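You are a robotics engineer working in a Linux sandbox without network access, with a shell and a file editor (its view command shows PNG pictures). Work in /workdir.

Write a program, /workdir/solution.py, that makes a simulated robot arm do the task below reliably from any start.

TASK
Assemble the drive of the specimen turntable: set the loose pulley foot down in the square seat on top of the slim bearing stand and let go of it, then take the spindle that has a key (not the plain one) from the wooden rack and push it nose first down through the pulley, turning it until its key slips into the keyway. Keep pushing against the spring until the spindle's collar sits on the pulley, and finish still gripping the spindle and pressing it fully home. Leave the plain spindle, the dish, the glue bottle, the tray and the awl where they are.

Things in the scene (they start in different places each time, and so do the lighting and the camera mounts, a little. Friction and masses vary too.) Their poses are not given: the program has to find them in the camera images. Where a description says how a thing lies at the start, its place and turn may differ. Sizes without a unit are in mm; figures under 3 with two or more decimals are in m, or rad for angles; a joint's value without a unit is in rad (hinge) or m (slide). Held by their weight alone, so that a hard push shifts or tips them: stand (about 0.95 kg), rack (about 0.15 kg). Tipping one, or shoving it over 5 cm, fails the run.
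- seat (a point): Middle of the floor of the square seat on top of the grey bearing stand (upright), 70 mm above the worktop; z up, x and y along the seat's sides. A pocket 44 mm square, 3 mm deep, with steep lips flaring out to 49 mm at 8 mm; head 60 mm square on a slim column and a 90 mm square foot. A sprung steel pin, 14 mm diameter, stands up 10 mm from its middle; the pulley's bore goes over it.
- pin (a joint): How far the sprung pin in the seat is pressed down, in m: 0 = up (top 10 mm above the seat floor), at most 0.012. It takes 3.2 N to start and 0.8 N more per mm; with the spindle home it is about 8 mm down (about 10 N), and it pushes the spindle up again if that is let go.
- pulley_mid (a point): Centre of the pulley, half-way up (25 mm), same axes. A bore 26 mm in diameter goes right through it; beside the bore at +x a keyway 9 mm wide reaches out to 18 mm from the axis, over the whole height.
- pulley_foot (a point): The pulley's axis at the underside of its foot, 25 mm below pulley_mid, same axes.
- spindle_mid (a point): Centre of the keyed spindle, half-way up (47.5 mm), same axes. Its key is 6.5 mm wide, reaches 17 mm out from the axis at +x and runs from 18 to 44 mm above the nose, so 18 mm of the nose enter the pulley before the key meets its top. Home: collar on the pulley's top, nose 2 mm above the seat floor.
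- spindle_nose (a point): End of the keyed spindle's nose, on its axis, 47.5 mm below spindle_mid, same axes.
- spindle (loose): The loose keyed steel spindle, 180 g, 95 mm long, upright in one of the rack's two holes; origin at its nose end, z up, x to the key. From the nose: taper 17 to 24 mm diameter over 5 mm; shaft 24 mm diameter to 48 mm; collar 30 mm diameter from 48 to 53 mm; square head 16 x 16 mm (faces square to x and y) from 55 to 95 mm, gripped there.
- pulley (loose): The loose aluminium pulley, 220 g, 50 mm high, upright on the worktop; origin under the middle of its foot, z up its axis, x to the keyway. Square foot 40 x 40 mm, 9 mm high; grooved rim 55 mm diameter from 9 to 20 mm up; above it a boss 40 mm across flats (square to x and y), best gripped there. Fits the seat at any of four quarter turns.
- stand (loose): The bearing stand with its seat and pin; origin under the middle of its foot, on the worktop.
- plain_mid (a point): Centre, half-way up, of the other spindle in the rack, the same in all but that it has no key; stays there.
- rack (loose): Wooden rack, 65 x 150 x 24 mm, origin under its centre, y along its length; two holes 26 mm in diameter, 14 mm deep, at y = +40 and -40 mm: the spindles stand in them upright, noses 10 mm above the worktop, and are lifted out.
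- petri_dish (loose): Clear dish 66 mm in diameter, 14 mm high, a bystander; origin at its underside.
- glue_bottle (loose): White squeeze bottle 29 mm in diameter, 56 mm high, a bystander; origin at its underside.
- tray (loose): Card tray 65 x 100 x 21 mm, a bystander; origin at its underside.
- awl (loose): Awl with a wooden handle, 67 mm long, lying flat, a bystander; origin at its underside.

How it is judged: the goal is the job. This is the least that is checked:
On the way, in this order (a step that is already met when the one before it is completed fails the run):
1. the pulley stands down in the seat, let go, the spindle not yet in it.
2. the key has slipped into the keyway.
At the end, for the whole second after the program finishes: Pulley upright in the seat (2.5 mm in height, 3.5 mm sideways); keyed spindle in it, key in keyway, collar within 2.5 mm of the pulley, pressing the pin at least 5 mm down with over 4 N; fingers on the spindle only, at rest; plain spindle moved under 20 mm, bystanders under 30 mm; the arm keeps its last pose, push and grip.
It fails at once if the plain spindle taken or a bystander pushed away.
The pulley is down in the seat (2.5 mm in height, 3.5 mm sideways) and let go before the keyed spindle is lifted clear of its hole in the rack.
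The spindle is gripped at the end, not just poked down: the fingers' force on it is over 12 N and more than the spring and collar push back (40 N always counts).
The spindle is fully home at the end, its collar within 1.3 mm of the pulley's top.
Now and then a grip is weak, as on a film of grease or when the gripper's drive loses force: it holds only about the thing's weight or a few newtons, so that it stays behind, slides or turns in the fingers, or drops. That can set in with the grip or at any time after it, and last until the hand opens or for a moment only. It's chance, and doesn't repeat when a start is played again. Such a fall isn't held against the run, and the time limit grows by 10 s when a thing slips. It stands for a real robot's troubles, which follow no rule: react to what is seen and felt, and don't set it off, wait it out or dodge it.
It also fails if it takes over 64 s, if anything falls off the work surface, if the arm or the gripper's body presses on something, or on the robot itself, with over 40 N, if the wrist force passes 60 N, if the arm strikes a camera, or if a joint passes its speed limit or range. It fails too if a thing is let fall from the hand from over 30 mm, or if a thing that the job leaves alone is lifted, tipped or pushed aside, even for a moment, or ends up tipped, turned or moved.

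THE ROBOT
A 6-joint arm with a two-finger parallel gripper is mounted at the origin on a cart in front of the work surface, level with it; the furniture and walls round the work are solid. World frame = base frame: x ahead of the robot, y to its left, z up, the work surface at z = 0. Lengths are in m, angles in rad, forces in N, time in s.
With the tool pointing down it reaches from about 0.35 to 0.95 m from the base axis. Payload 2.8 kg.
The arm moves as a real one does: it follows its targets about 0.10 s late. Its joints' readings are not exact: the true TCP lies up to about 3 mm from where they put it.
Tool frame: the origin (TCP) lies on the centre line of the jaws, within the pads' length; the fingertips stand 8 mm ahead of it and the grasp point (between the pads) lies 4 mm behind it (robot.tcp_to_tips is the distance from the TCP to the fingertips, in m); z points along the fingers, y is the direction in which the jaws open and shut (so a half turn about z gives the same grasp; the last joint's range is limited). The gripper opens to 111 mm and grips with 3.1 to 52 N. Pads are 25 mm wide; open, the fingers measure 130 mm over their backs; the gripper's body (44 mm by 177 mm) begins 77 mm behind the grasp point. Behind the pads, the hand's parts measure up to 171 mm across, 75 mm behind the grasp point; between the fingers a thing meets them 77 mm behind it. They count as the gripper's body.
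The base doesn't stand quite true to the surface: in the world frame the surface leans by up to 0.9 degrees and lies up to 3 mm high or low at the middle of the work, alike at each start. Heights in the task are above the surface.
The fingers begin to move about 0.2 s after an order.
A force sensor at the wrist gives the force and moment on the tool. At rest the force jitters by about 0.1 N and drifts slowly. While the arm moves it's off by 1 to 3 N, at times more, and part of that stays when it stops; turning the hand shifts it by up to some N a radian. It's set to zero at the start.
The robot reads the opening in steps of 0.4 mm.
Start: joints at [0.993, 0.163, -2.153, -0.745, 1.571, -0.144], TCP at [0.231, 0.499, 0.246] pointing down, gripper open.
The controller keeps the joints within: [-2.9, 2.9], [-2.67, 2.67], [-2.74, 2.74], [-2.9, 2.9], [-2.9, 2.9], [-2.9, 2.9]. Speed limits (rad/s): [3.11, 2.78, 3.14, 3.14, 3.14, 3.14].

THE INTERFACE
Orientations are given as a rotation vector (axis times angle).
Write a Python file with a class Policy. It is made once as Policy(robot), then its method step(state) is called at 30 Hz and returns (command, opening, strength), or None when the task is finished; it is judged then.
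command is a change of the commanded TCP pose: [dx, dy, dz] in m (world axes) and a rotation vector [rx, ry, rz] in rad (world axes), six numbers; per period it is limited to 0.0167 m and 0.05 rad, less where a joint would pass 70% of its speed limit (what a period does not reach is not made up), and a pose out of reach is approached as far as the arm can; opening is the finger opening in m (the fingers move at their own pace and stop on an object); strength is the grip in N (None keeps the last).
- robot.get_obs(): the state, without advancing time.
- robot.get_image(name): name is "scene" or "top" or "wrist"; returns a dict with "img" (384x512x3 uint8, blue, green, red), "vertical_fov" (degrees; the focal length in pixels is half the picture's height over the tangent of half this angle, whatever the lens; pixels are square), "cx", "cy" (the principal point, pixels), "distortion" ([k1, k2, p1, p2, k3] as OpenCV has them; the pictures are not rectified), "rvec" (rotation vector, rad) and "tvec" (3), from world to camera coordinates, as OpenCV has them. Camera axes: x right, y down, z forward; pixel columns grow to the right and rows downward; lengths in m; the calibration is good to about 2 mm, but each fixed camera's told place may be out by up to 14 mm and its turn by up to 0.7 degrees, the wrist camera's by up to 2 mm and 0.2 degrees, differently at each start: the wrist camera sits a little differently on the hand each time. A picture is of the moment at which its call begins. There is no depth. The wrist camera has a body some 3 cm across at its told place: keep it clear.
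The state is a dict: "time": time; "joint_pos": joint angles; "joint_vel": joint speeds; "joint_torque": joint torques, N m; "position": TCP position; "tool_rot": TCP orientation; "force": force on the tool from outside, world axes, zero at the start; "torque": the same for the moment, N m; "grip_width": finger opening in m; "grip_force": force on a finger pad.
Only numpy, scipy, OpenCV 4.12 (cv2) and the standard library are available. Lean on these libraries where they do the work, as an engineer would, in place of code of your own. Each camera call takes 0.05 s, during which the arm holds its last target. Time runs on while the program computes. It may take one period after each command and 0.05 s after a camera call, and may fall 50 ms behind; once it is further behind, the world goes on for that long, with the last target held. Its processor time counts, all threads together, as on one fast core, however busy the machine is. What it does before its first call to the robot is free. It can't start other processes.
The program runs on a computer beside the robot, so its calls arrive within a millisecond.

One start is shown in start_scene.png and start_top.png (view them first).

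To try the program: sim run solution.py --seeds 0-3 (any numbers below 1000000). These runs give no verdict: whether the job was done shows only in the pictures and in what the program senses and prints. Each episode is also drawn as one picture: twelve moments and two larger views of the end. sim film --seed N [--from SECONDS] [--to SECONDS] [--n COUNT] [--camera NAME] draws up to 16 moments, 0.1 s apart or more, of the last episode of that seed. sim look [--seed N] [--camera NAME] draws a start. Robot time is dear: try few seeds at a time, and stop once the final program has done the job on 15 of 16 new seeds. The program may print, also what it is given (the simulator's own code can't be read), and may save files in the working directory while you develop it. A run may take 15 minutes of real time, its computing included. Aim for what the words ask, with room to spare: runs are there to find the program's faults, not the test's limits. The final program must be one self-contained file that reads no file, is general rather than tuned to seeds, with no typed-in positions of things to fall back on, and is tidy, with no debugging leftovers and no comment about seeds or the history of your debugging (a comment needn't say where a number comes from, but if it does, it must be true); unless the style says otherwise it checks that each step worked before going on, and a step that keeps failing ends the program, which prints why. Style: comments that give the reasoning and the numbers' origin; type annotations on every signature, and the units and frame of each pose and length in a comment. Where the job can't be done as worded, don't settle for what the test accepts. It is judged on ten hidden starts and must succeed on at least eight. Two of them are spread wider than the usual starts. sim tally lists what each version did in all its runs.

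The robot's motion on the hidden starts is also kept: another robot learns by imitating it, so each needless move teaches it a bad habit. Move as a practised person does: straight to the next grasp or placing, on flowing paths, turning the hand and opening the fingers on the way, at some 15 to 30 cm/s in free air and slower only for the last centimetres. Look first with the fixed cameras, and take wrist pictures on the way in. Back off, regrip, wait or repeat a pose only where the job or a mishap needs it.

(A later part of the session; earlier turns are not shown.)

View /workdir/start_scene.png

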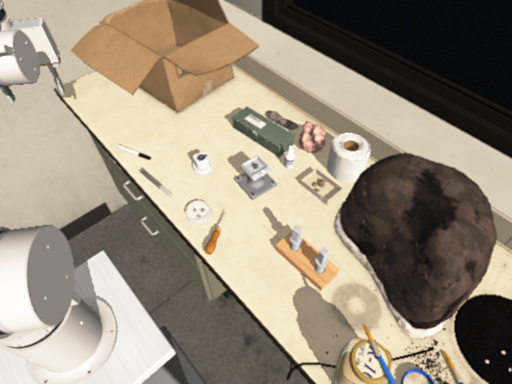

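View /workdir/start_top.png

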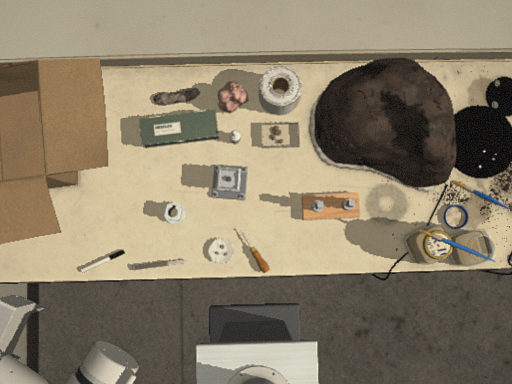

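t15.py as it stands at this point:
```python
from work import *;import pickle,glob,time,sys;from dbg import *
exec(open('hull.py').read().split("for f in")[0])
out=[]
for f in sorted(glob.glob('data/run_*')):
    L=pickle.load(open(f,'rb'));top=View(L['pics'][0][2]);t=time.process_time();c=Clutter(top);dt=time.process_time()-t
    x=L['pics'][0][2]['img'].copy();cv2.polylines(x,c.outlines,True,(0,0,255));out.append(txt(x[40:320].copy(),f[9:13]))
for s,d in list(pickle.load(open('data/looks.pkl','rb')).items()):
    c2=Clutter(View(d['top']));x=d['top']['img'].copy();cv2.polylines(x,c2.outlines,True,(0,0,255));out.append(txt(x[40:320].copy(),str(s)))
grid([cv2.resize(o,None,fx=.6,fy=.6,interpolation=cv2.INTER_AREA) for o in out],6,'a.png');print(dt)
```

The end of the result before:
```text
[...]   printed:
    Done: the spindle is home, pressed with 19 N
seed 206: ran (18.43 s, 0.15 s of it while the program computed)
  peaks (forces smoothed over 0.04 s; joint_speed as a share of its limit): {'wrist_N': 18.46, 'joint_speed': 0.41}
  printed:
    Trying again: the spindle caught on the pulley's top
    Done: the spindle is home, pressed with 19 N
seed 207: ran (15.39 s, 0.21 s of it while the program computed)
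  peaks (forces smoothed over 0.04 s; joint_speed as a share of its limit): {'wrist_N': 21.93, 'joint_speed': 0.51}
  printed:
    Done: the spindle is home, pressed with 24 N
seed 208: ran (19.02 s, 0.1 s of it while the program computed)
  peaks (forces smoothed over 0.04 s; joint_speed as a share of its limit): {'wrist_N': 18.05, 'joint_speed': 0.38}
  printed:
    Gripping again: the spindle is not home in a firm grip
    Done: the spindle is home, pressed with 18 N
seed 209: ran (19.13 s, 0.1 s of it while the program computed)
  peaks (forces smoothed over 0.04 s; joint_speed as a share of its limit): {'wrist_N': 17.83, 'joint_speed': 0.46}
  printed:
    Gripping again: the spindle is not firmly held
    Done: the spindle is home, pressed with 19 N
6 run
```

```bash
cd /workdir && sim film --seed 206 --from 9 --to 15 --n 16 --camera wrist; sim tally | tail -4
```

```text
picture: /workdir/pics/part_2_206.png
version 11, touch.py: 2 runs, on seeds 105,110; peak wrist force 54 N, highest fall 0 mm, largest shift of a thing to be left alone 0 mm
version 12, f1.py: 1 runs, on seeds 123; peak wrist force 22 N, highest fall 0 mm, largest shift of a thing to be left alone 0 mm
version 13, f2.py: 1 runs, on seeds 111; peak wrist force 25 N, highest fall 0 mm, largest shift of a thing to be left alone 0 mm
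version 14, solution.py as it stands: 10 runs, on seeds 200-209; peak wrist force 26 N, highest fall 0 mm, largest shift of a thing to be left alone 181 mm
```

View /workdir/pics/part_2_206.png

```bash
cd /workdir && ls pics | grep "_20[0-9].png"; python - <<'E'
import cv2,glob,numpy as np
o=[]
for s in range(200,210):
    im=cv2.imread(sorted(glob.glob(f'pics/film_*_{s}.png'))[-1]);x=cv2.resize(im[790:1030,700:1130],None,fx=1.4,fy=1.4,interpolation=cv2.INTER_CUBIC)
    cv2.putText(x,str(s),(5,20),0,.7,(255,0,0),2);o.append(x)
o+= [o[0]*0]*2
cv2.imwrite('b.png',np.vstack([np.hstack(o[i:i+3]) for i in range(0,12,3)]))
E
```

View /workdir/b.png

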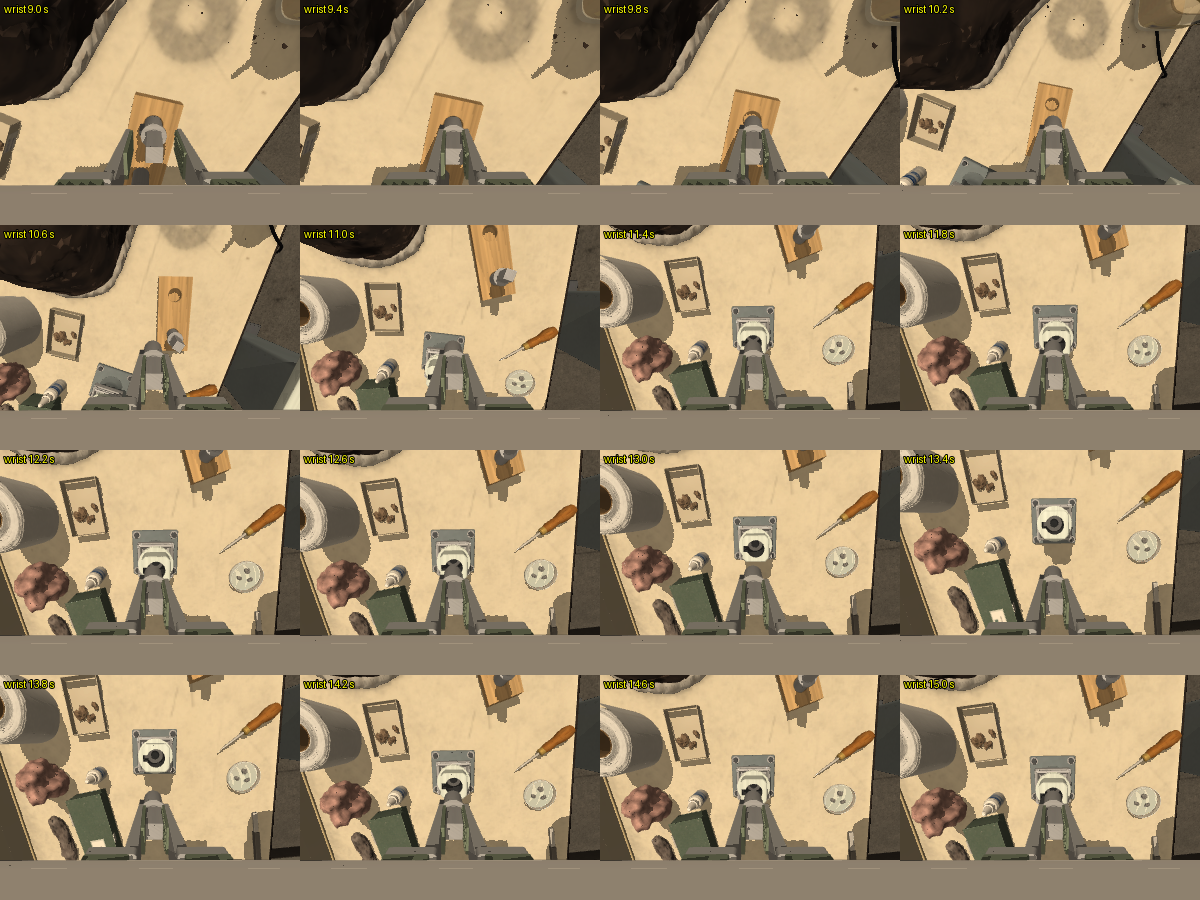

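```text
film_53_200.png
film_53_201.png
film_53_202.png
film_53_203.png
film_59_204.png
film_59_205.png
film_59_206.png
film_59_207.png
film_59_208.png
film_59_209.png
part_2_206.png
```

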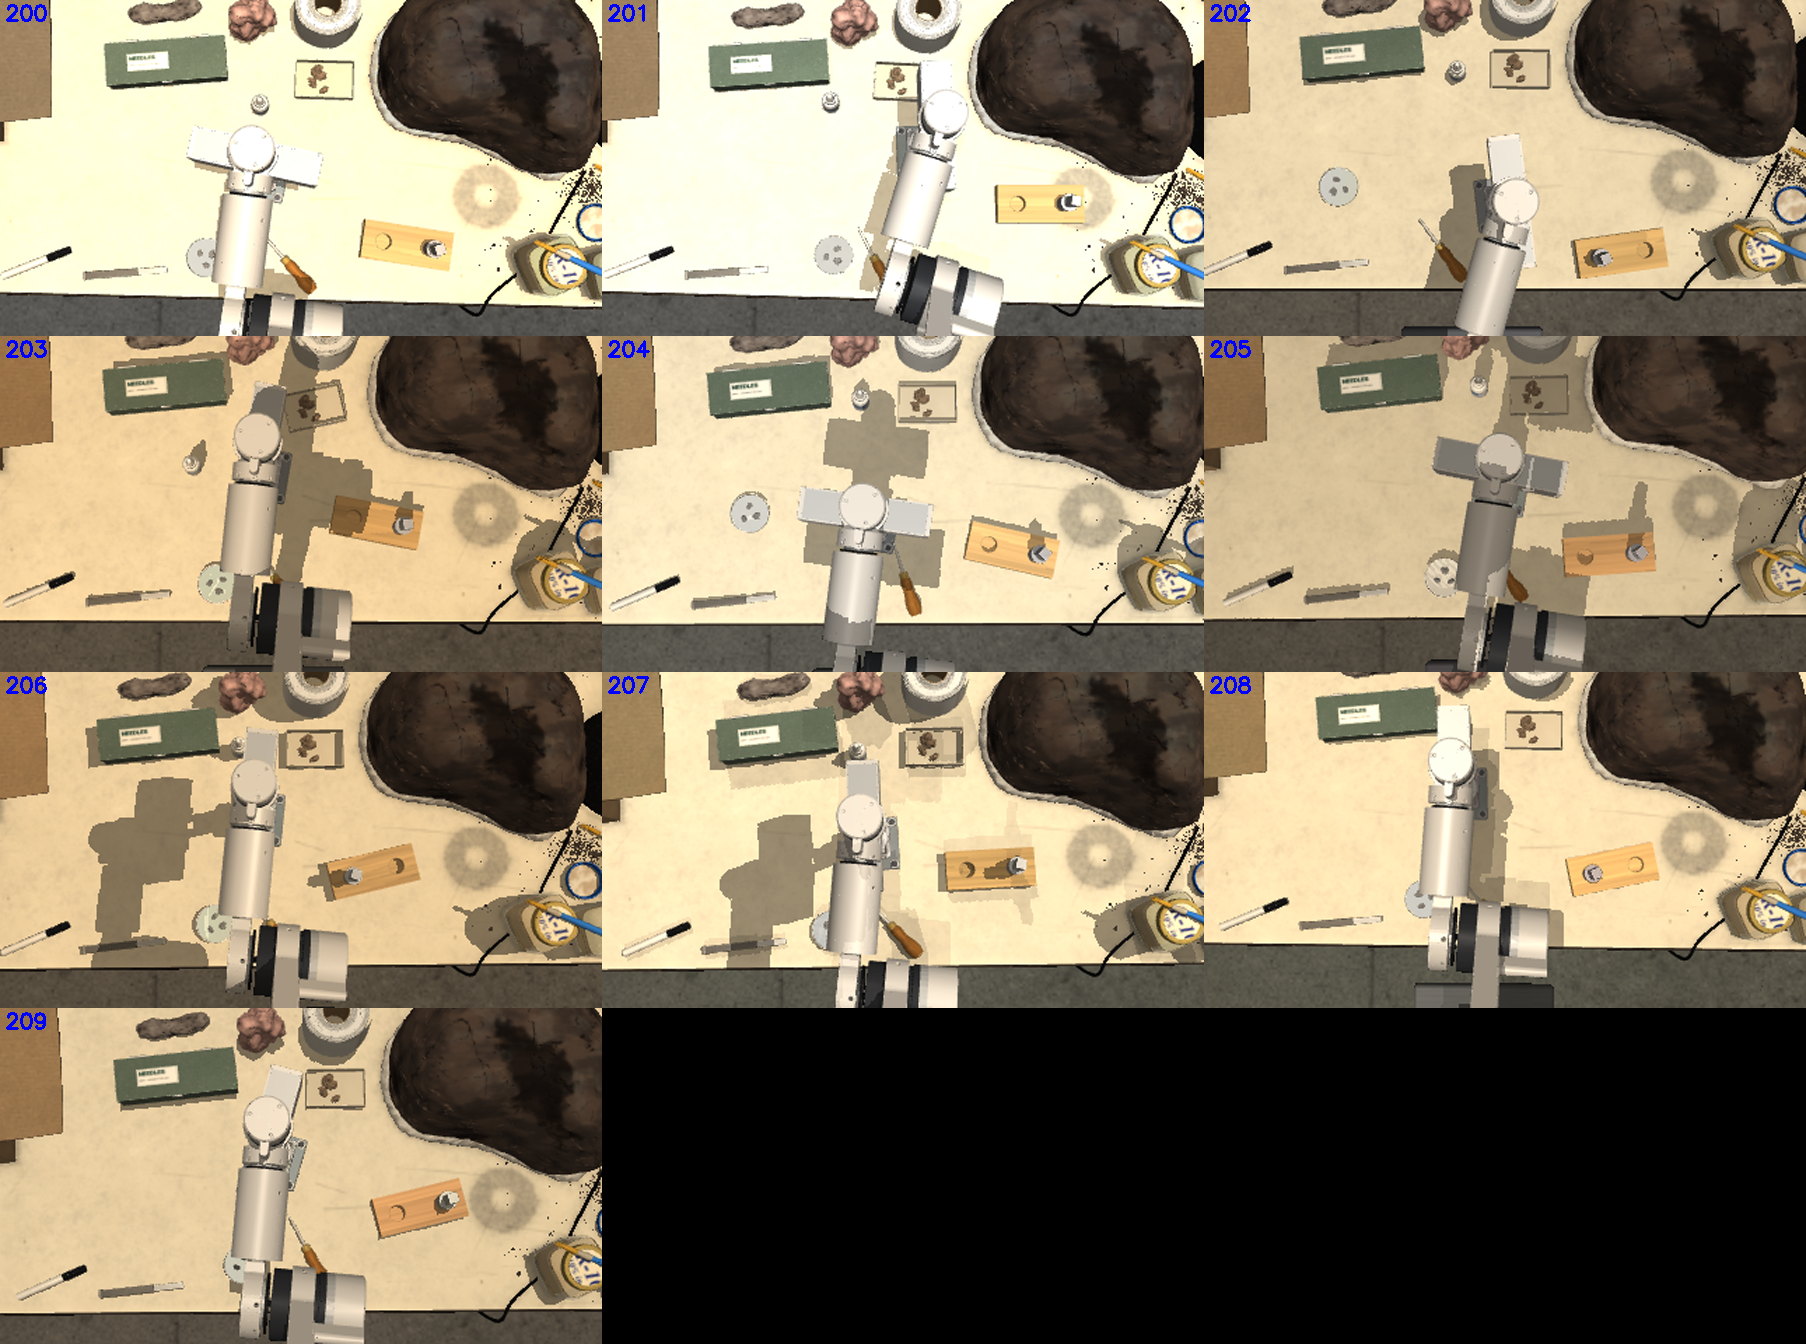

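```bash
cd /workdir && for s in 200 201 202 203 204 205 207 208 209; do echo -n "$s "; sim film --seed $s --from 7.3 --to 10.6 --n 4 --camera wrist; done; python - <<'E'
import cv2,glob,numpy as np,os
for name,S in(('a',(200,201,202,203,204)),('b',(205,207,208,209))):
  R=[]
  for s in S:
    im=cv2.imread(max(glob.glob(f'pics/part_*_{s}.png'),key=os.path.getmtime));h,w=im.shape[0]//2,im.shape[1]//2
    t=[im[:h,:w],im[:h,w:],im[h:,:w],im[h:,w:]]
    row=[cv2.resize(t[0][20:370,100:600],(500,350)),cv2.resize(t[1][140:350,150:450],(500,350)),cv2.resize(t[2][190:295,245:365],(400,350),interpolation=cv2.INTER_CUBIC),cv2.resize(t[3][190:295,245:365],(400,350),interpolation=cv2.INTER_CUBIC)]
    x=(255*(np.hstack(row)/255)**.75).astype(np.uint8);cv2.putText(x,str(s),(5,20),0,.7,(255,0,0),2);R.append(x)
  cv2.imwrite(name+'.png',np.vstack(R))
E
```

View /workdir/a.png

View /workdir/b.png

```text
200 picture: /workdir/pics/part_3_200.png
201 picture: /workdir/pics/part_4_201.png
202 picture: /workdir/pics/part_5_202.png
203 picture: /workdir/pics/part_6_203.png
204 picture: /workdir/pics/part_7_204.png
205 picture: /workdir/pics/part_8_205.png
207 picture: /workdir/pics/part_9_207.png
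208 picture: /workdir/pics/part_10_208.png
209 picture: /workdir/pics/part_11_209.png
```

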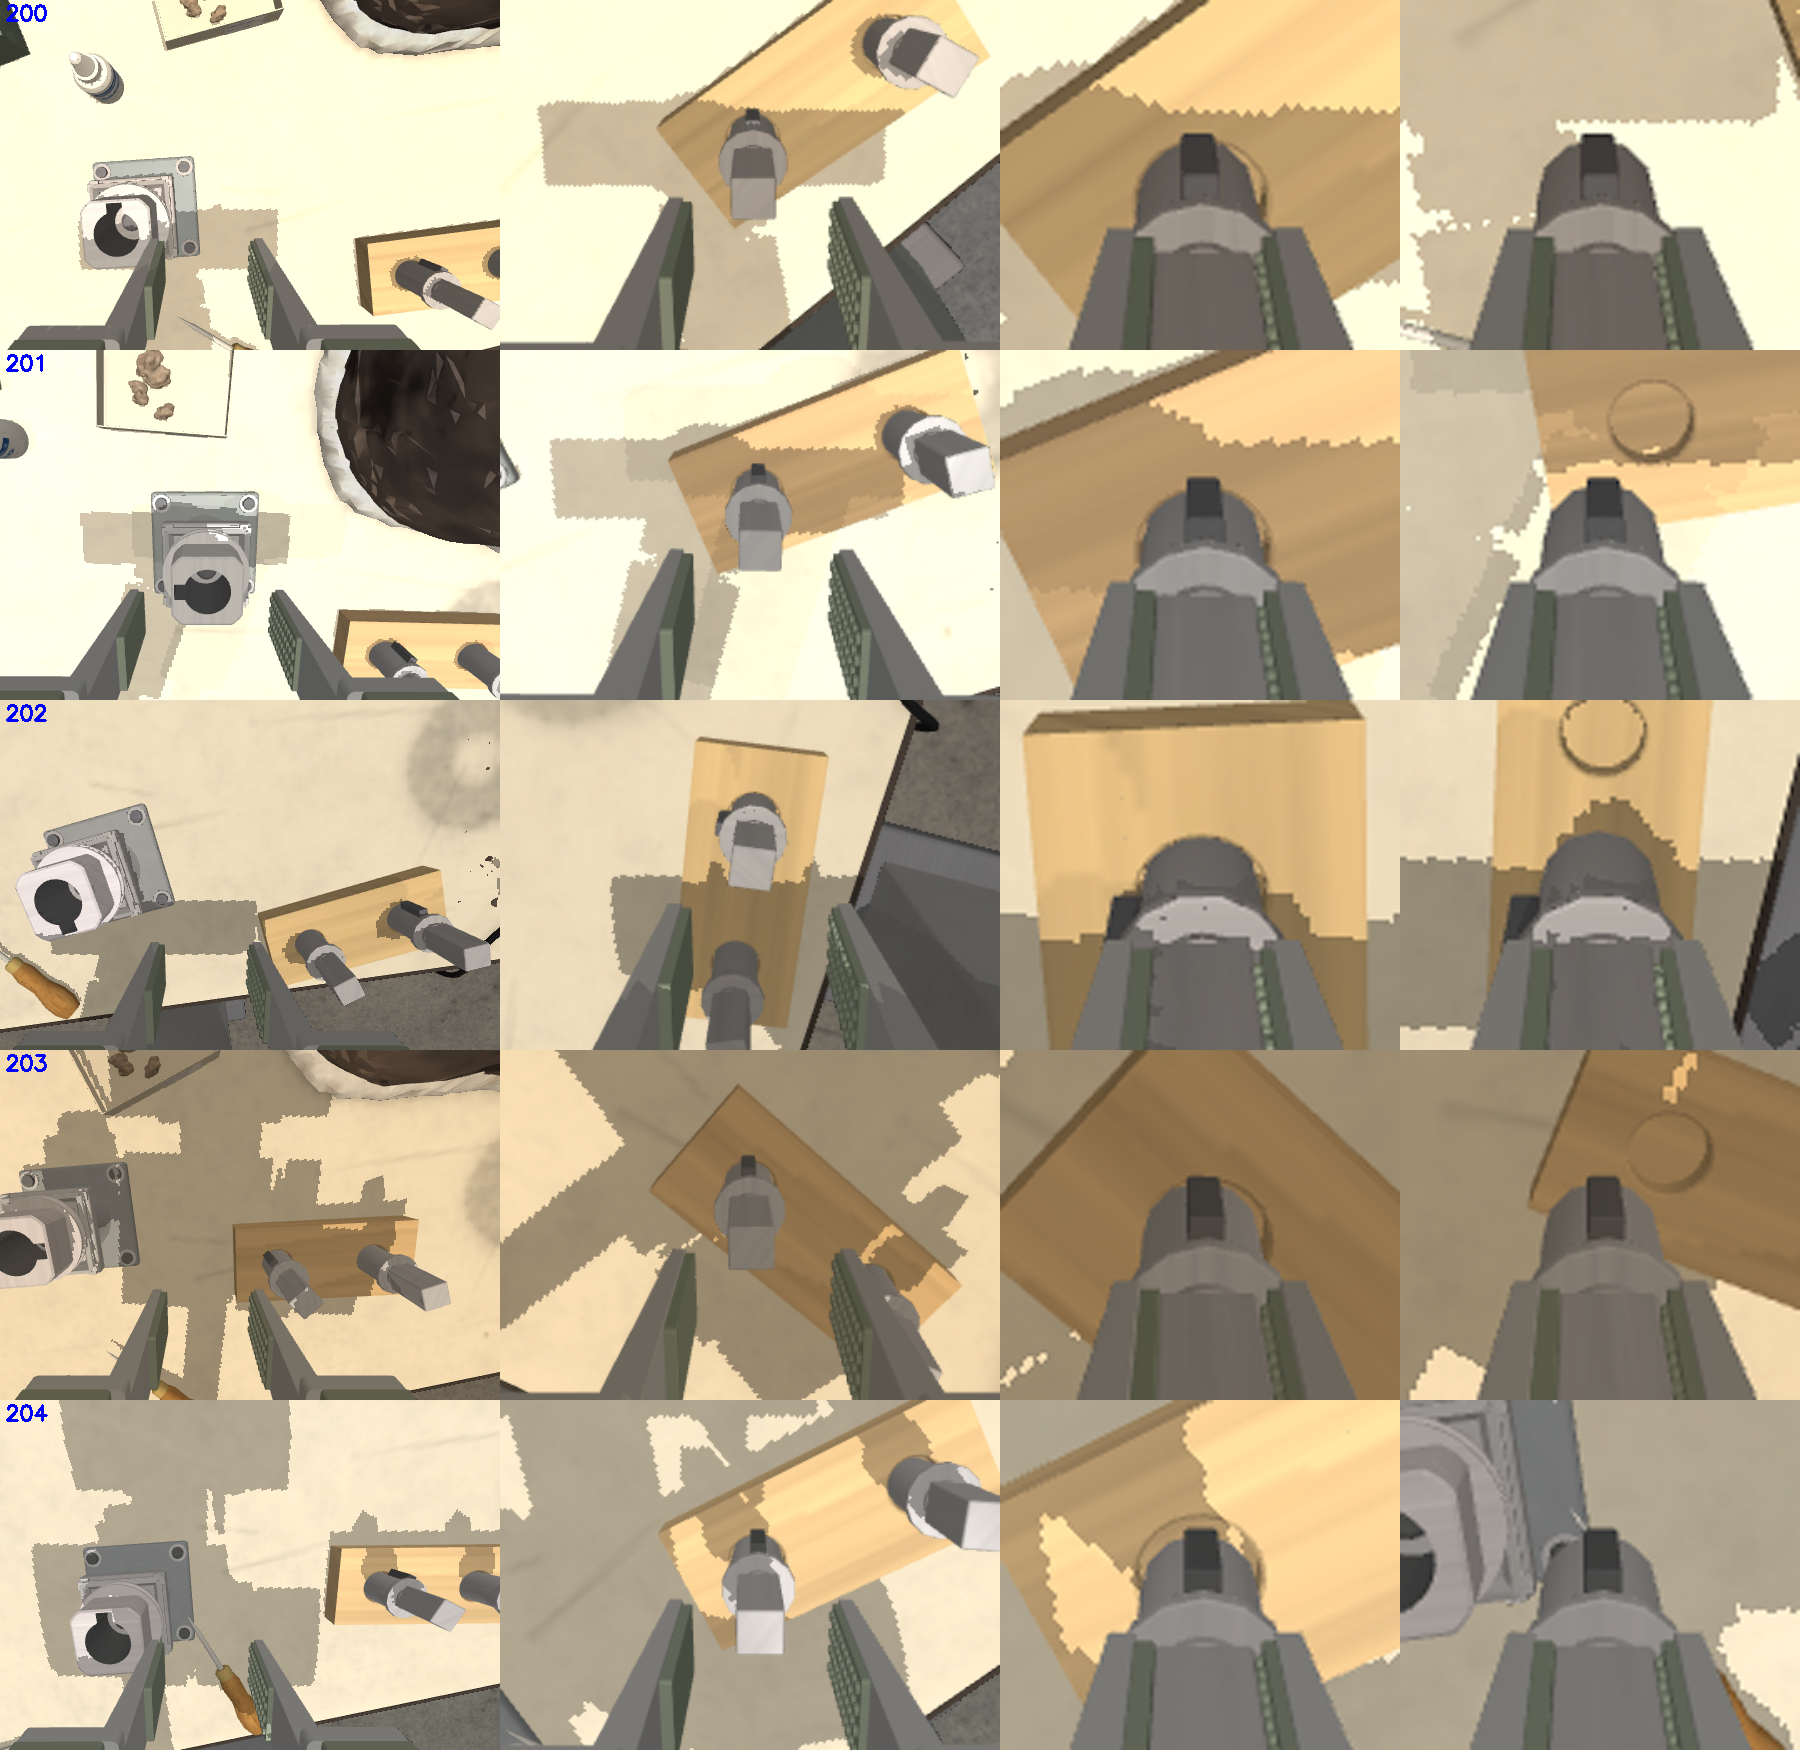

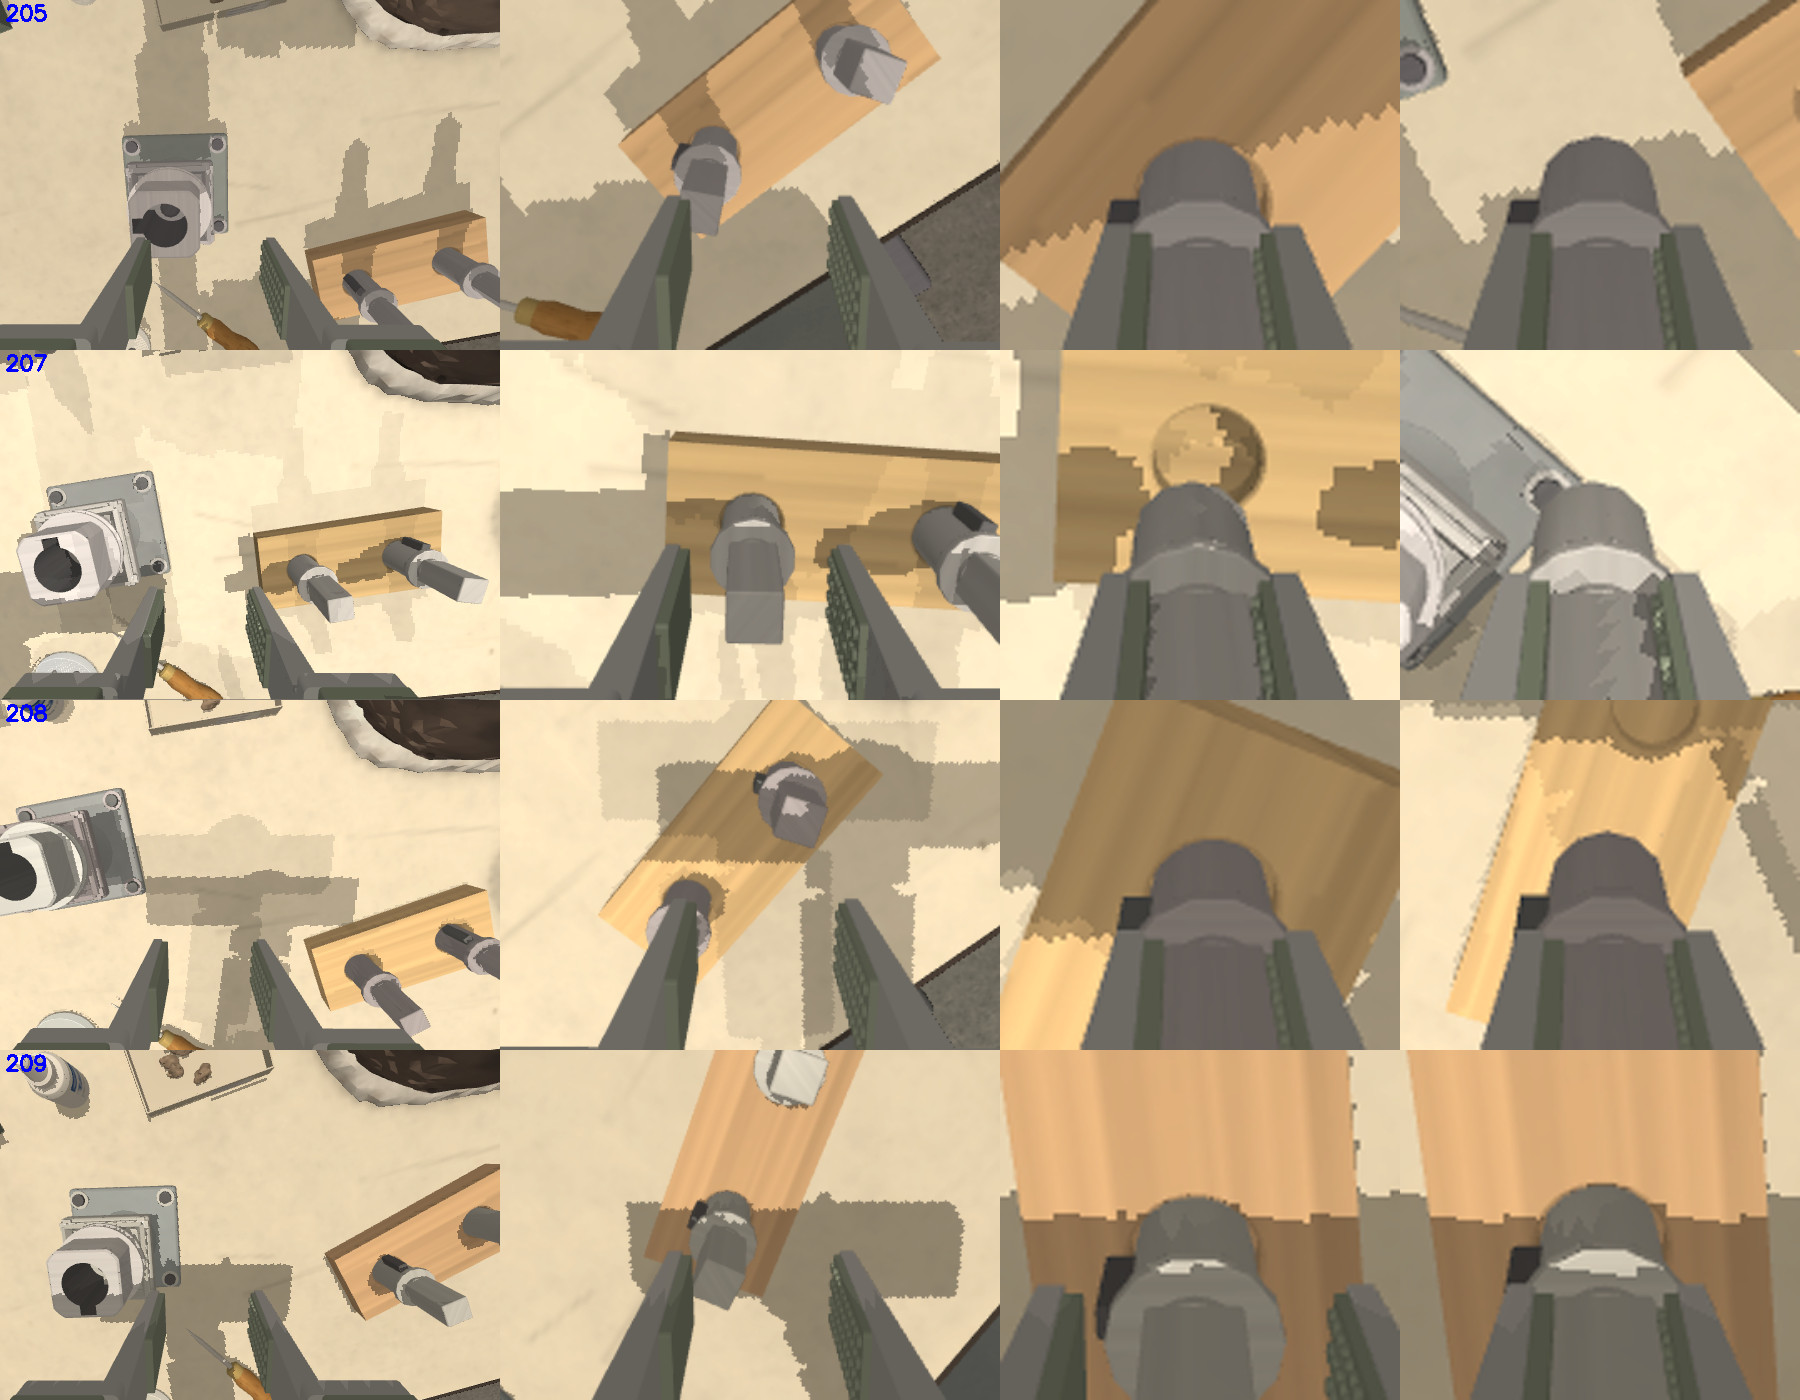

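```bash
cd /workdir && sim run dev.py --seeds 206,207 > o1.txt; grep -v "drawn" o1.txt | awk '!/^ +[0-5]\.[0-9]+ /'
```

```text
seed 206: ran (18.4 s, 0.12 s of it while the program computed)
  peaks (forces smoothed over 0.04 s; joint_speed as a share of its limit): {'wrist_N': 16.96, 'joint_speed': 0.41}
  printed:
    Trying again: the spindle caught on the pulley's top
    Done: the spindle is home, pressed with 19 N
    log 6f9f
    6.07 seat [ 0.0004  0.0004 -0.0008] [-2.09  0.64 10.09]
    6.63 track PULLEY 11 [580.5  19.7  67.6] r[ 0.   0.  -6.6] 1.00 0.81
    6.63 seated [ 0.3 -0.5 69.2] r[ -0.   -0.  -90.4]
    7.05 track RACK 12 [ 485.3 -179.1   -1.5] r[ 0.   0.  13.2] 0.82 0.85
    7.13 track SPINDLE 12 [ 477.5 -139.5    8.5] r[ 0.  0. 68.] 0.82 0.65
    7.20 key [[-1.47 -0.77 -0.24  0.  ] [ 0.    0.    0.    0.  ]]
    7.33 track RACK 13 [ 484.3 -179.1   -1.5] r[ 0.   0.  13.2] 0.88 0.86
    7.42 track SPINDLE 13 [ 476.4 -140.9    8.2] r[  0.    0.  -19.6] 0.67 0.69
    7.48 track SPINDLE 13 [ 494.7 -217.3    8.2] r[ 0.   0.  25.5] 1.00 0.76
    7.52 key [[-2.55 -1.12 -0.24  0.  ] [ 1.   -0.81  0.   -0.9 ]]
    7.65 track SPINDLE 14 [ 493.5 -218.2    8.2] r[ 0.   0.  27.9] 1.00 0.75
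    8.47 track SPINDLE 15 [ 493.3 -219.9    8.1] r[ 0.   0.  25.7] 1.00 0.86
    9.28 grip SPINDLE 16 [ 492.3 -220.9    7.9] r[ 0.   0.  25.4] 1 0.76
    9.63 hold SPINDLE 17 [ 491.8 -220.6   15.4] r[ 0.   0.  25.7] 0.76 0.75
    10.28 hold SPINDLE 18 [ 495.2 -205.1  129.9] r[-0.1 -0.1 22.5] 0.76 0.73
    10.77 hold SPINDLE 19 [537.  -94.2 141.4] r[-0.2 -0.3  7.6] 0.76 0.71
    11.12 hold SPINDLE 20 [567.1 -13.7 141.3] r[-0.1 -0.3 -3. ] 0.76 0.71
    11.97 bore [ 0.001  -0.      0.0495] [-1.79 -0.17  6.04]
    12.00 hold SPINDLE 21 [582.2  19.6 117. ] r[-0.1 -0.1 -6.6] 0.76 0.64
    13.62 hold SPINDLE 22 [587.6  79.3 138.1] r[-0.1  0.  -6.4] 0.76 0.68
    13.70 track PULLEY 22 [578.5  19.   67.6] r[ 0.   0.  -6.8] 1.00 0.77
    13.93 hold SPINDLE 23 [582.7  50.9 135.6] r[-0.1  0.5 -6.6] 0.76 0.68
    14.02 track PULLEY 23 [578.2  18.4  67.6] r[ 0.  0. -7.] 1.00 0.86
    14.18 hold SPINDLE 24 [580.   26.9 138.2] r[-0.1  0.1 -6.8] 0.76 0.66
    14.27 track PULLEY 24 [578.1  18.6  67.6] r[ 0.   0.  -6.4] 0.85 0.84
    17.10 home 0.48 18.72 10
seed 207: ran (17.14 s, 0.14 s of it while the program computed)
  peaks (forces smoothed over 0.04 s; joint_speed as a share of its limit): {'wrist_N': 19.33, 'joint_speed': 0.51}
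  printed:
    Gripping again: the pulley is not firmly held
    Done: the spindle is home, pressed with 21 N
    log 15bd
    6.17 hold PULLEY 10 [522.  122.1  97.5] r[ 0.1 -0.8 -4. ] 0.85 0.84
    6.26 track STAND 10 [533.4  29.4  -4.1] r[0.  0.  2.7] 1.00 0.84
    6.42 hold PULLEY 11 [531.   59.6  96.3] r[-0.1 -0.5  0.7] 0.85 0.87
    6.51 track STAND 11 [533.6  29.4  -4. ] r[0.  0.  2.2] 0.62 0.83
    7.78 seat [ 0.0005  0.0003 -0.0011] [-3.97 -0.5  13.79]
    8.34 track PULLEY 12 [535.   29.6  65. ] r[0.  0.  1.4] 1.00 0.84
    8.34 seated [ 1.4  0.2 68.9] r[ 0.   0.  -0.8]
    8.72 track RACK 13 [ 487.2 -170.5   -3.9] r[0.  0.  2.5] 0.89 0.92
    8.81 track SPINDLE 13 [ 486.4 -130.8    6.1] r[0.  0.  5.4] 1.00 0.81
    8.88 key [[-1.    0.99  0.    0.  ] [ 0.    0.    0.    0.  ]]
    9.01 track SPINDLE 14 [ 486.4 -131.1    6.1] r[0.  0.  5.5] 1.00 0.83
    9.29 track SPINDLE 15 [ 486.2 -130.8    6.1] r[0. 0. 6.] 1.00 0.83
    9.68 track SPINDLE 16 [ 486.1 -130.7    6.1] r[ 0.   0.  96.3] 1.00 0.85
    10.49 grip SPINDLE 17 [ 486.7 -131.2    6.1] r[ 0.   0.  96.5] 1 0.87
    10.84 hold SPINDLE 18 [ 487.  -131.3   14.9] r[-0.1 -0.  96.2] 0.87 0.86
    11.59 hold SPINDLE 19 [ 489.5 -116.3  137.3] r[-0.5 -0.2 88.3] 0.87 0.84
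    11.68 track PULLEY 19 [534.8  31.1  65. ] r[0.  0.  1.1] 1.00 0.80
    12.28 hold SPINDLE 20 [511.3 -41.  138.3] r[-0.2 -0.3 43.9] 0.87 0.69
    12.36 track PULLEY 20 [535.2  29.2  65. ] r[0.  0.  0.7] 1.00 0.80
    12.79 hold SPINDLE 21 [526.9  11.8 138.3] r[-0.  -0.3 12.3] 0.87 0.79
    12.88 track PULLEY 21 [534.4  27.9  65. ] r[0.  0.  0.8] 0.60 0.80
    15.84 home 1.37 21.06 10
2 run
```

```bash
cd /workdir && python - <<'E'
from work import *;import pickle
L=pickle.load(open('data/run_15bd.pkl','rb'))
cv2.imwrite('b.png',np.vstack([np.hstack([cv2.resize(L['pics'][j][2]['img'][120:384,200:512],None,fx=2.5,fy=2.5,interpolation=cv2.INTER_CUBIC) for j in J]) for J in((13,14),(15,16))]))
for tag,m,j,R,p,s in L['fits']:
  if m=='SPINDLE' and 13<=j<=16:
    n,st,im=L['pics'][j];view=View(im,[(Pose(turn(st['tool_rot']),st['position']),hand_solids(st['grip_width']))]);sp=Pose(R,p).squared_to(0)
    shaft, sc, _ = skin_colours(view, sp, SHAFT_SKIN);sb=quantile(shaft.mean(axis=1), sc, 0.6)
    print(j,key_evidence(view,sp).round(2),'shaft',[round(quantile(shaft.mean(axis=1), sc, q)) for q in(.1,.25,.4,.6,.8)],sc.sum().round())
    k,c,cl=skin_colours(view,sp.spun(QUARTER),KEY_SKIN);print('   key',[round(quantile(k.mean(axis=1), c, q)) for q in(.1,.25,.4,.6,.8)],c.sum().round(),c[cl].sum().round())
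E
```

View /workdir/b.png

```text
13 [-1.    0.99  0.    0.  ] shaft [42, 47, 51, 57, 60] 342.0
   key [40, 41, 43, 44, 55] 111.0 31.0
14 [-1.    0.69  0.   -0.21] shaft [51, 56, 59, 61, 72] 233.0
   key [45, 48, 60, 64, 71] 75.0 48.0
15 [-0.16  0.1   0.   -0.52] shaft [54, 60, 61, 70, 77] 160.0
   key [57, 68, 71, 74, 75] 38.0 38.0
16 [-0.05  0.14  0.   -0.53] shaft [58, 61, 62, 72, 78] 159.0
   key [61, 70, 72, 74, 75] 39.0 39.0
```

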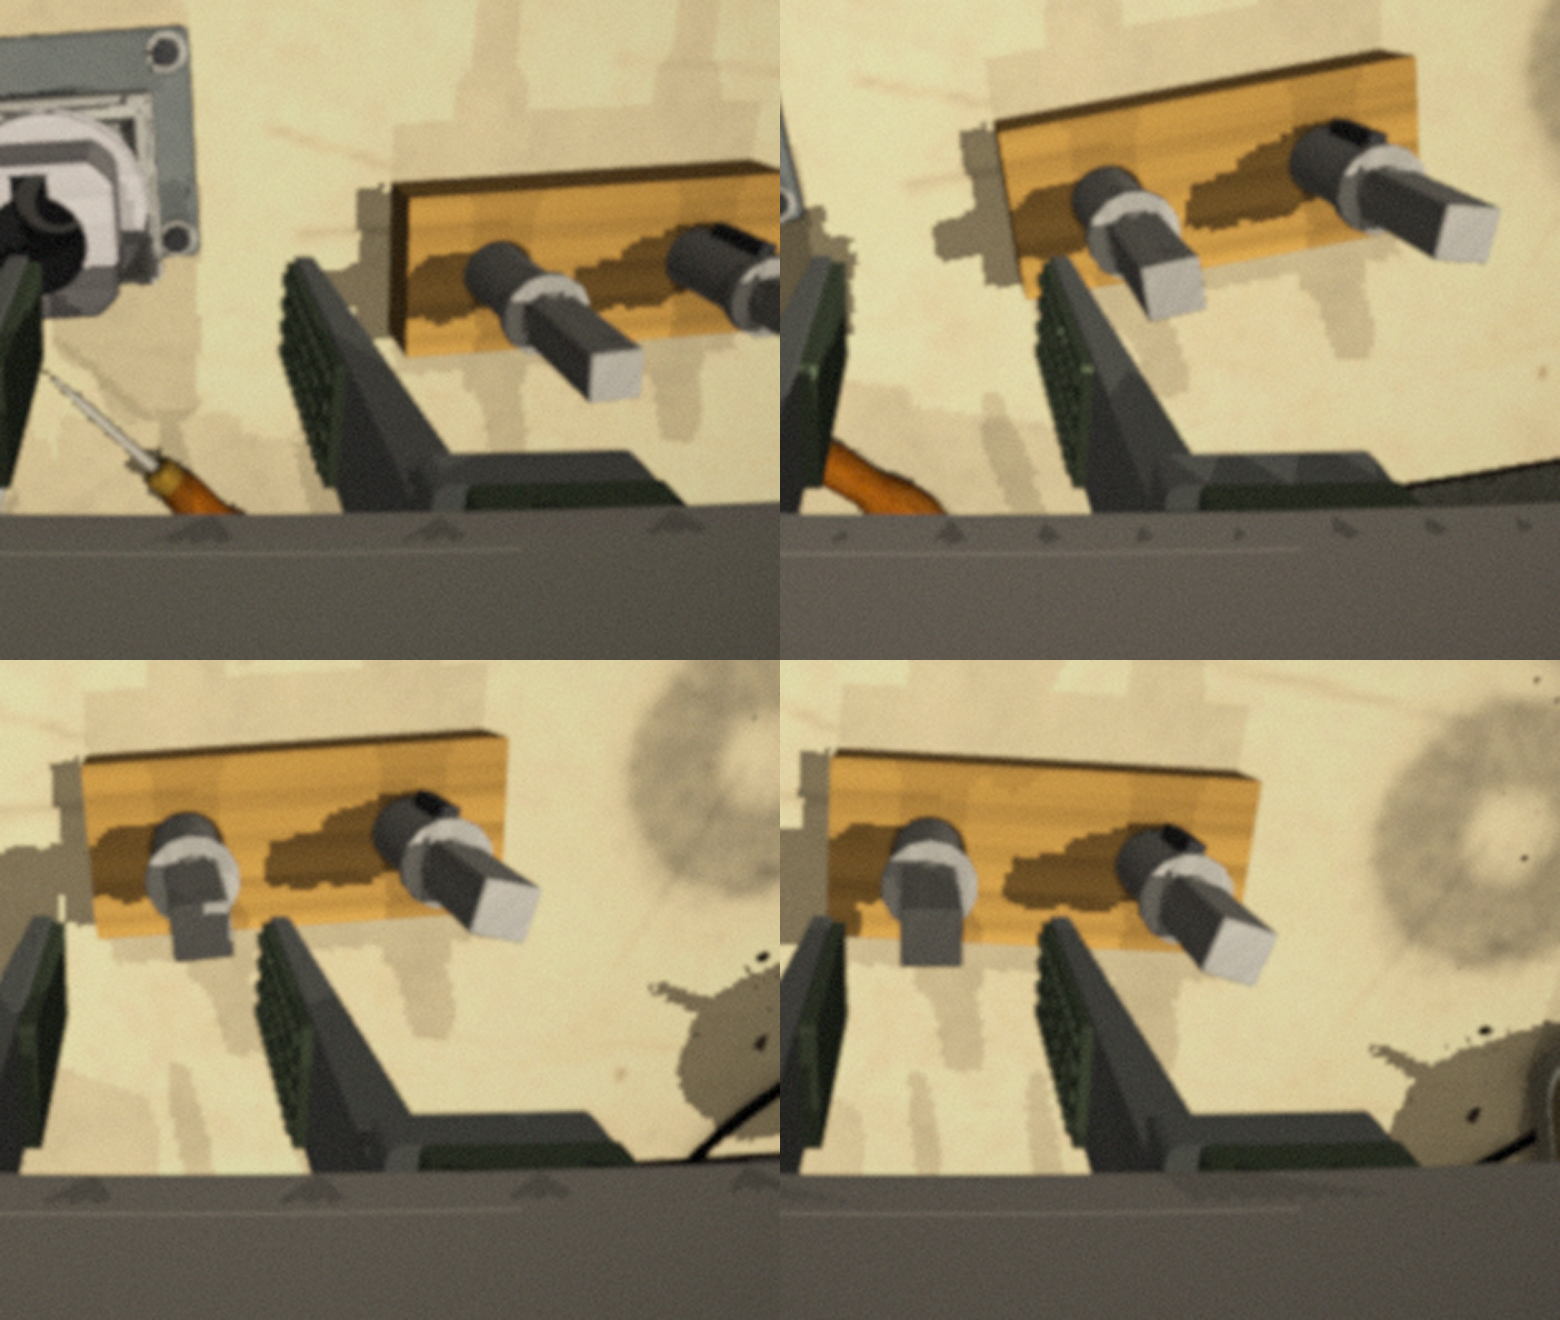

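```bash
cd /workdir && sim tally | cut -c1-170 | tail -12; cat > t21.py <<'E'
from work import *;import pickle,glob
def build():
  out=[]
  for f in sorted(glob.glob('data/run_*')):
    L=pickle.load(open(f,'rb'));F=L['fits'];G=[x for x in F if x[0]=='grip' and x[1]=='SPINDLE'];Rk=[x for x in F if x[1]=='RACK' and x[5]>.6]
    if not G or not Rk: continue
    true=Pose(G[0][3],G[0][4]);rack=Pose(Rk[-1][3],Rk[-1][4]);H=[rack@h for h in HOLES]
    k=int(np.argmin([np.linalg.norm(h.pos-true.pos) for h in H]));yaw=true.yaw
    if '15bd' in f: k=1-k;yaw=0
    for j in range(Rk[0][2],G[0][2]):
        n,st,im=L['pics'][j];ob=[(Pose(turn(st['tool_rot']),st['position']),hand_solids(st['grip_width']))];v=View(im,ob)
        for i,h in enumerate(H):
            t=Track(SPINDLE,h,.006,.0003,headings=8,landmark=.095)
            if t.update(v) and t.headings==1:
                p=t.sightings[-1][1];out.append((f[9:13],j,i==k,im,ob,p.squared_to(yaw)))
  return out
if __name__=='__main__':
    D=build();pickle.dump(D,open('data/keys.pkl','wb'));print(len(D),sum(d[2] for d in D))
E
python t21.py; cat > t22.py <<'E'
from work import *;import pickle
D=pickle.load(open('data/keys.pkl','rb'))
KEY_SOLID=convex((x,y,z) for x in(11,17) for y in(-3.25,3.25) for z in(18,44))
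KEY_HALO=[convex((x,y,z) for x in(9,18) for y in(-4.5,4.5) for z in(16,46))]
KEY=Model([line((17,y,18),(17,y,44)) for y in(-3.25,3.25)]+[line((11.6,y,18),(11.6,y,44)) for y in(-3.25,3.25)]+[line((17,-3.25,z),(17,3.25,z)) for z in(18,44)]+[line((12,y,18),(17,y,18)) for y in(-3.25,3.25)],SPINDLE.solids+[KEY_SOLID])
rows=[];ids=[]
for r,j,keyed,im,ob,sp in D:
    view=View(im,ob)
    shaft,sc,_=skin_colours(view,sp,SHAFT_SKIN);wood=skin_colours(view,sp,WOOD_SKIN)[0]
    if sc.sum()<40 or len(wood)<5: continue
    sb=quantile(shaft.mean(1),sc,.6);sh=quantile(redness(shaft),sc,.4)
    for i,pose in enumerate(spins(sp,4,2*np.pi)):
        key,cover,clear=skin_colours(view,pose,KEY_SKIN)
        if cover.sum()<20: continue
        kb=quantile(key.mean(1),cover,.25)
        v2=View.__new__(View);v2.__dict__=dict(view.__dict__,obstacles=ob+[(pose,KEY_HALO)])
        s2,c2,_=skin_colours(v2,pose,SHAFT_SKIN)
        lo=kb/quantile(s2.mean(1),c2,.15) if c2.sum()>10 else np.nan
        w=(quantile(redness(key[clear]),cover[clear],.4)-sh)/max(np.median(redness(wood))-sh,.2) if cover[clear].sum()>25 else np.nan
        e=agreements(view,KEY,[pose])[0]
        rows.append((keyed and i==0,cover.sum(),np.average(clear,weights=cover),kb/sb,lo,w,e));ids.append((r,j,keyed,i))
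R=np.array(rows,float);pickle.dump((R,ids),open('data/cues.pkl','wb'));im=np.full((620,1800,3),255,np.uint8)
for k,(a,lo,hi) in enumerate([(3,.3,1.6),(4,.3,1.8),(5,-.2,1.4),(6,-.6,1)]):
    for t in np.arange(np.ceil(lo*5)/5,hi,.2): y=int(600-(t-lo)/(hi-lo)*590);cv2.line(im,(k*450,y),(k*450+440,y),(220,)*3);cv2.putText(im,f'{t:.1f}',(k*450,y),0,.4,0)
    for t in range(20,140,20): cv2.putText(im,str(t),(k*450+t*3,615),0,.4,0)
    for n in np.argsort(R[:,0]):
        r=R[n]
        if np.isfinite(r[a]): cv2.circle(im,(int(k*450+min(r[1],140)*3),int(600-(np.clip(r[a],lo,hi)-lo)/(hi-lo)*590)),3 if r[2]<.7 else 4,(0,0,255) if r[0] else ((0,160,0) if ids[n][0]=='15bd' else (255,120,0)),-1 if r[2]<.7 else 1)
cv2.imwrite('a.png',im)
E
python t22.py
```

View /workdir/a.png

```text
version 3, dev.py: 14 runs, on seeds 0-11; peak wrist force 25 N, highest fall 0 mm, largest shift of a thing to be left alone 2 mm
version 4, dev.py: 14 runs, on seeds 12-15,103,105-106,110,112,118,206-207; peak wrist force 54 N, highest fall 1 mm, largest shift of a thing to be left alone 181 mm
version 5, f1.py: 2 runs, on seeds 14; peak wrist force 3 N, highest fall 36 mm, largest shift of a thing to be left alone 0 mm
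version 6, f2.py: 1 runs, on seeds 15; peak wrist force 18 N, highest fall 0 mm, largest shift of a thing to be left alone 1 mm
version 7, f3.py: 1 runs, on seeds 9; peak wrist force 37 N, highest fall 21 mm, largest shift of a thing to be left alone 1 mm
version 8, f4.py: 2 runs, on seeds 4,6; peak wrist force 24 N, highest fall 0 mm, largest shift of a thing to be left alone 0 mm
version 9, f1.py: 1 runs, on seeds 2; peak wrist force 3 N, highest fall 39 mm, largest shift of a thing to be left alone 0 mm
version 10, f1.py: 1 runs, on seeds 2; peak wrist force 17 N, highest fall 0 mm, largest shift of a thing to be left alone 0 mm
version 11, touch.py: 2 runs, on seeds 105,110; peak wrist force 54 N, highest fall 0 mm, largest shift of a thing to be left alone 0 mm
version 12, f1.py: 1 runs, on seeds 123; peak wrist force 22 N, highest fall 0 mm, largest shift of a thing to be left alone 0 mm
version 13, f2.py: 1 runs, on seeds 111; peak wrist force 25 N, highest fall 0 mm, largest shift of a thing to be left alone 0 mm
version 14, solution.py as it stands: 10 runs, on seeds 200-209; peak wrist force 26 N, highest fall 0 mm, largest shift of a thing to be left alone 181 mm
164 83
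```

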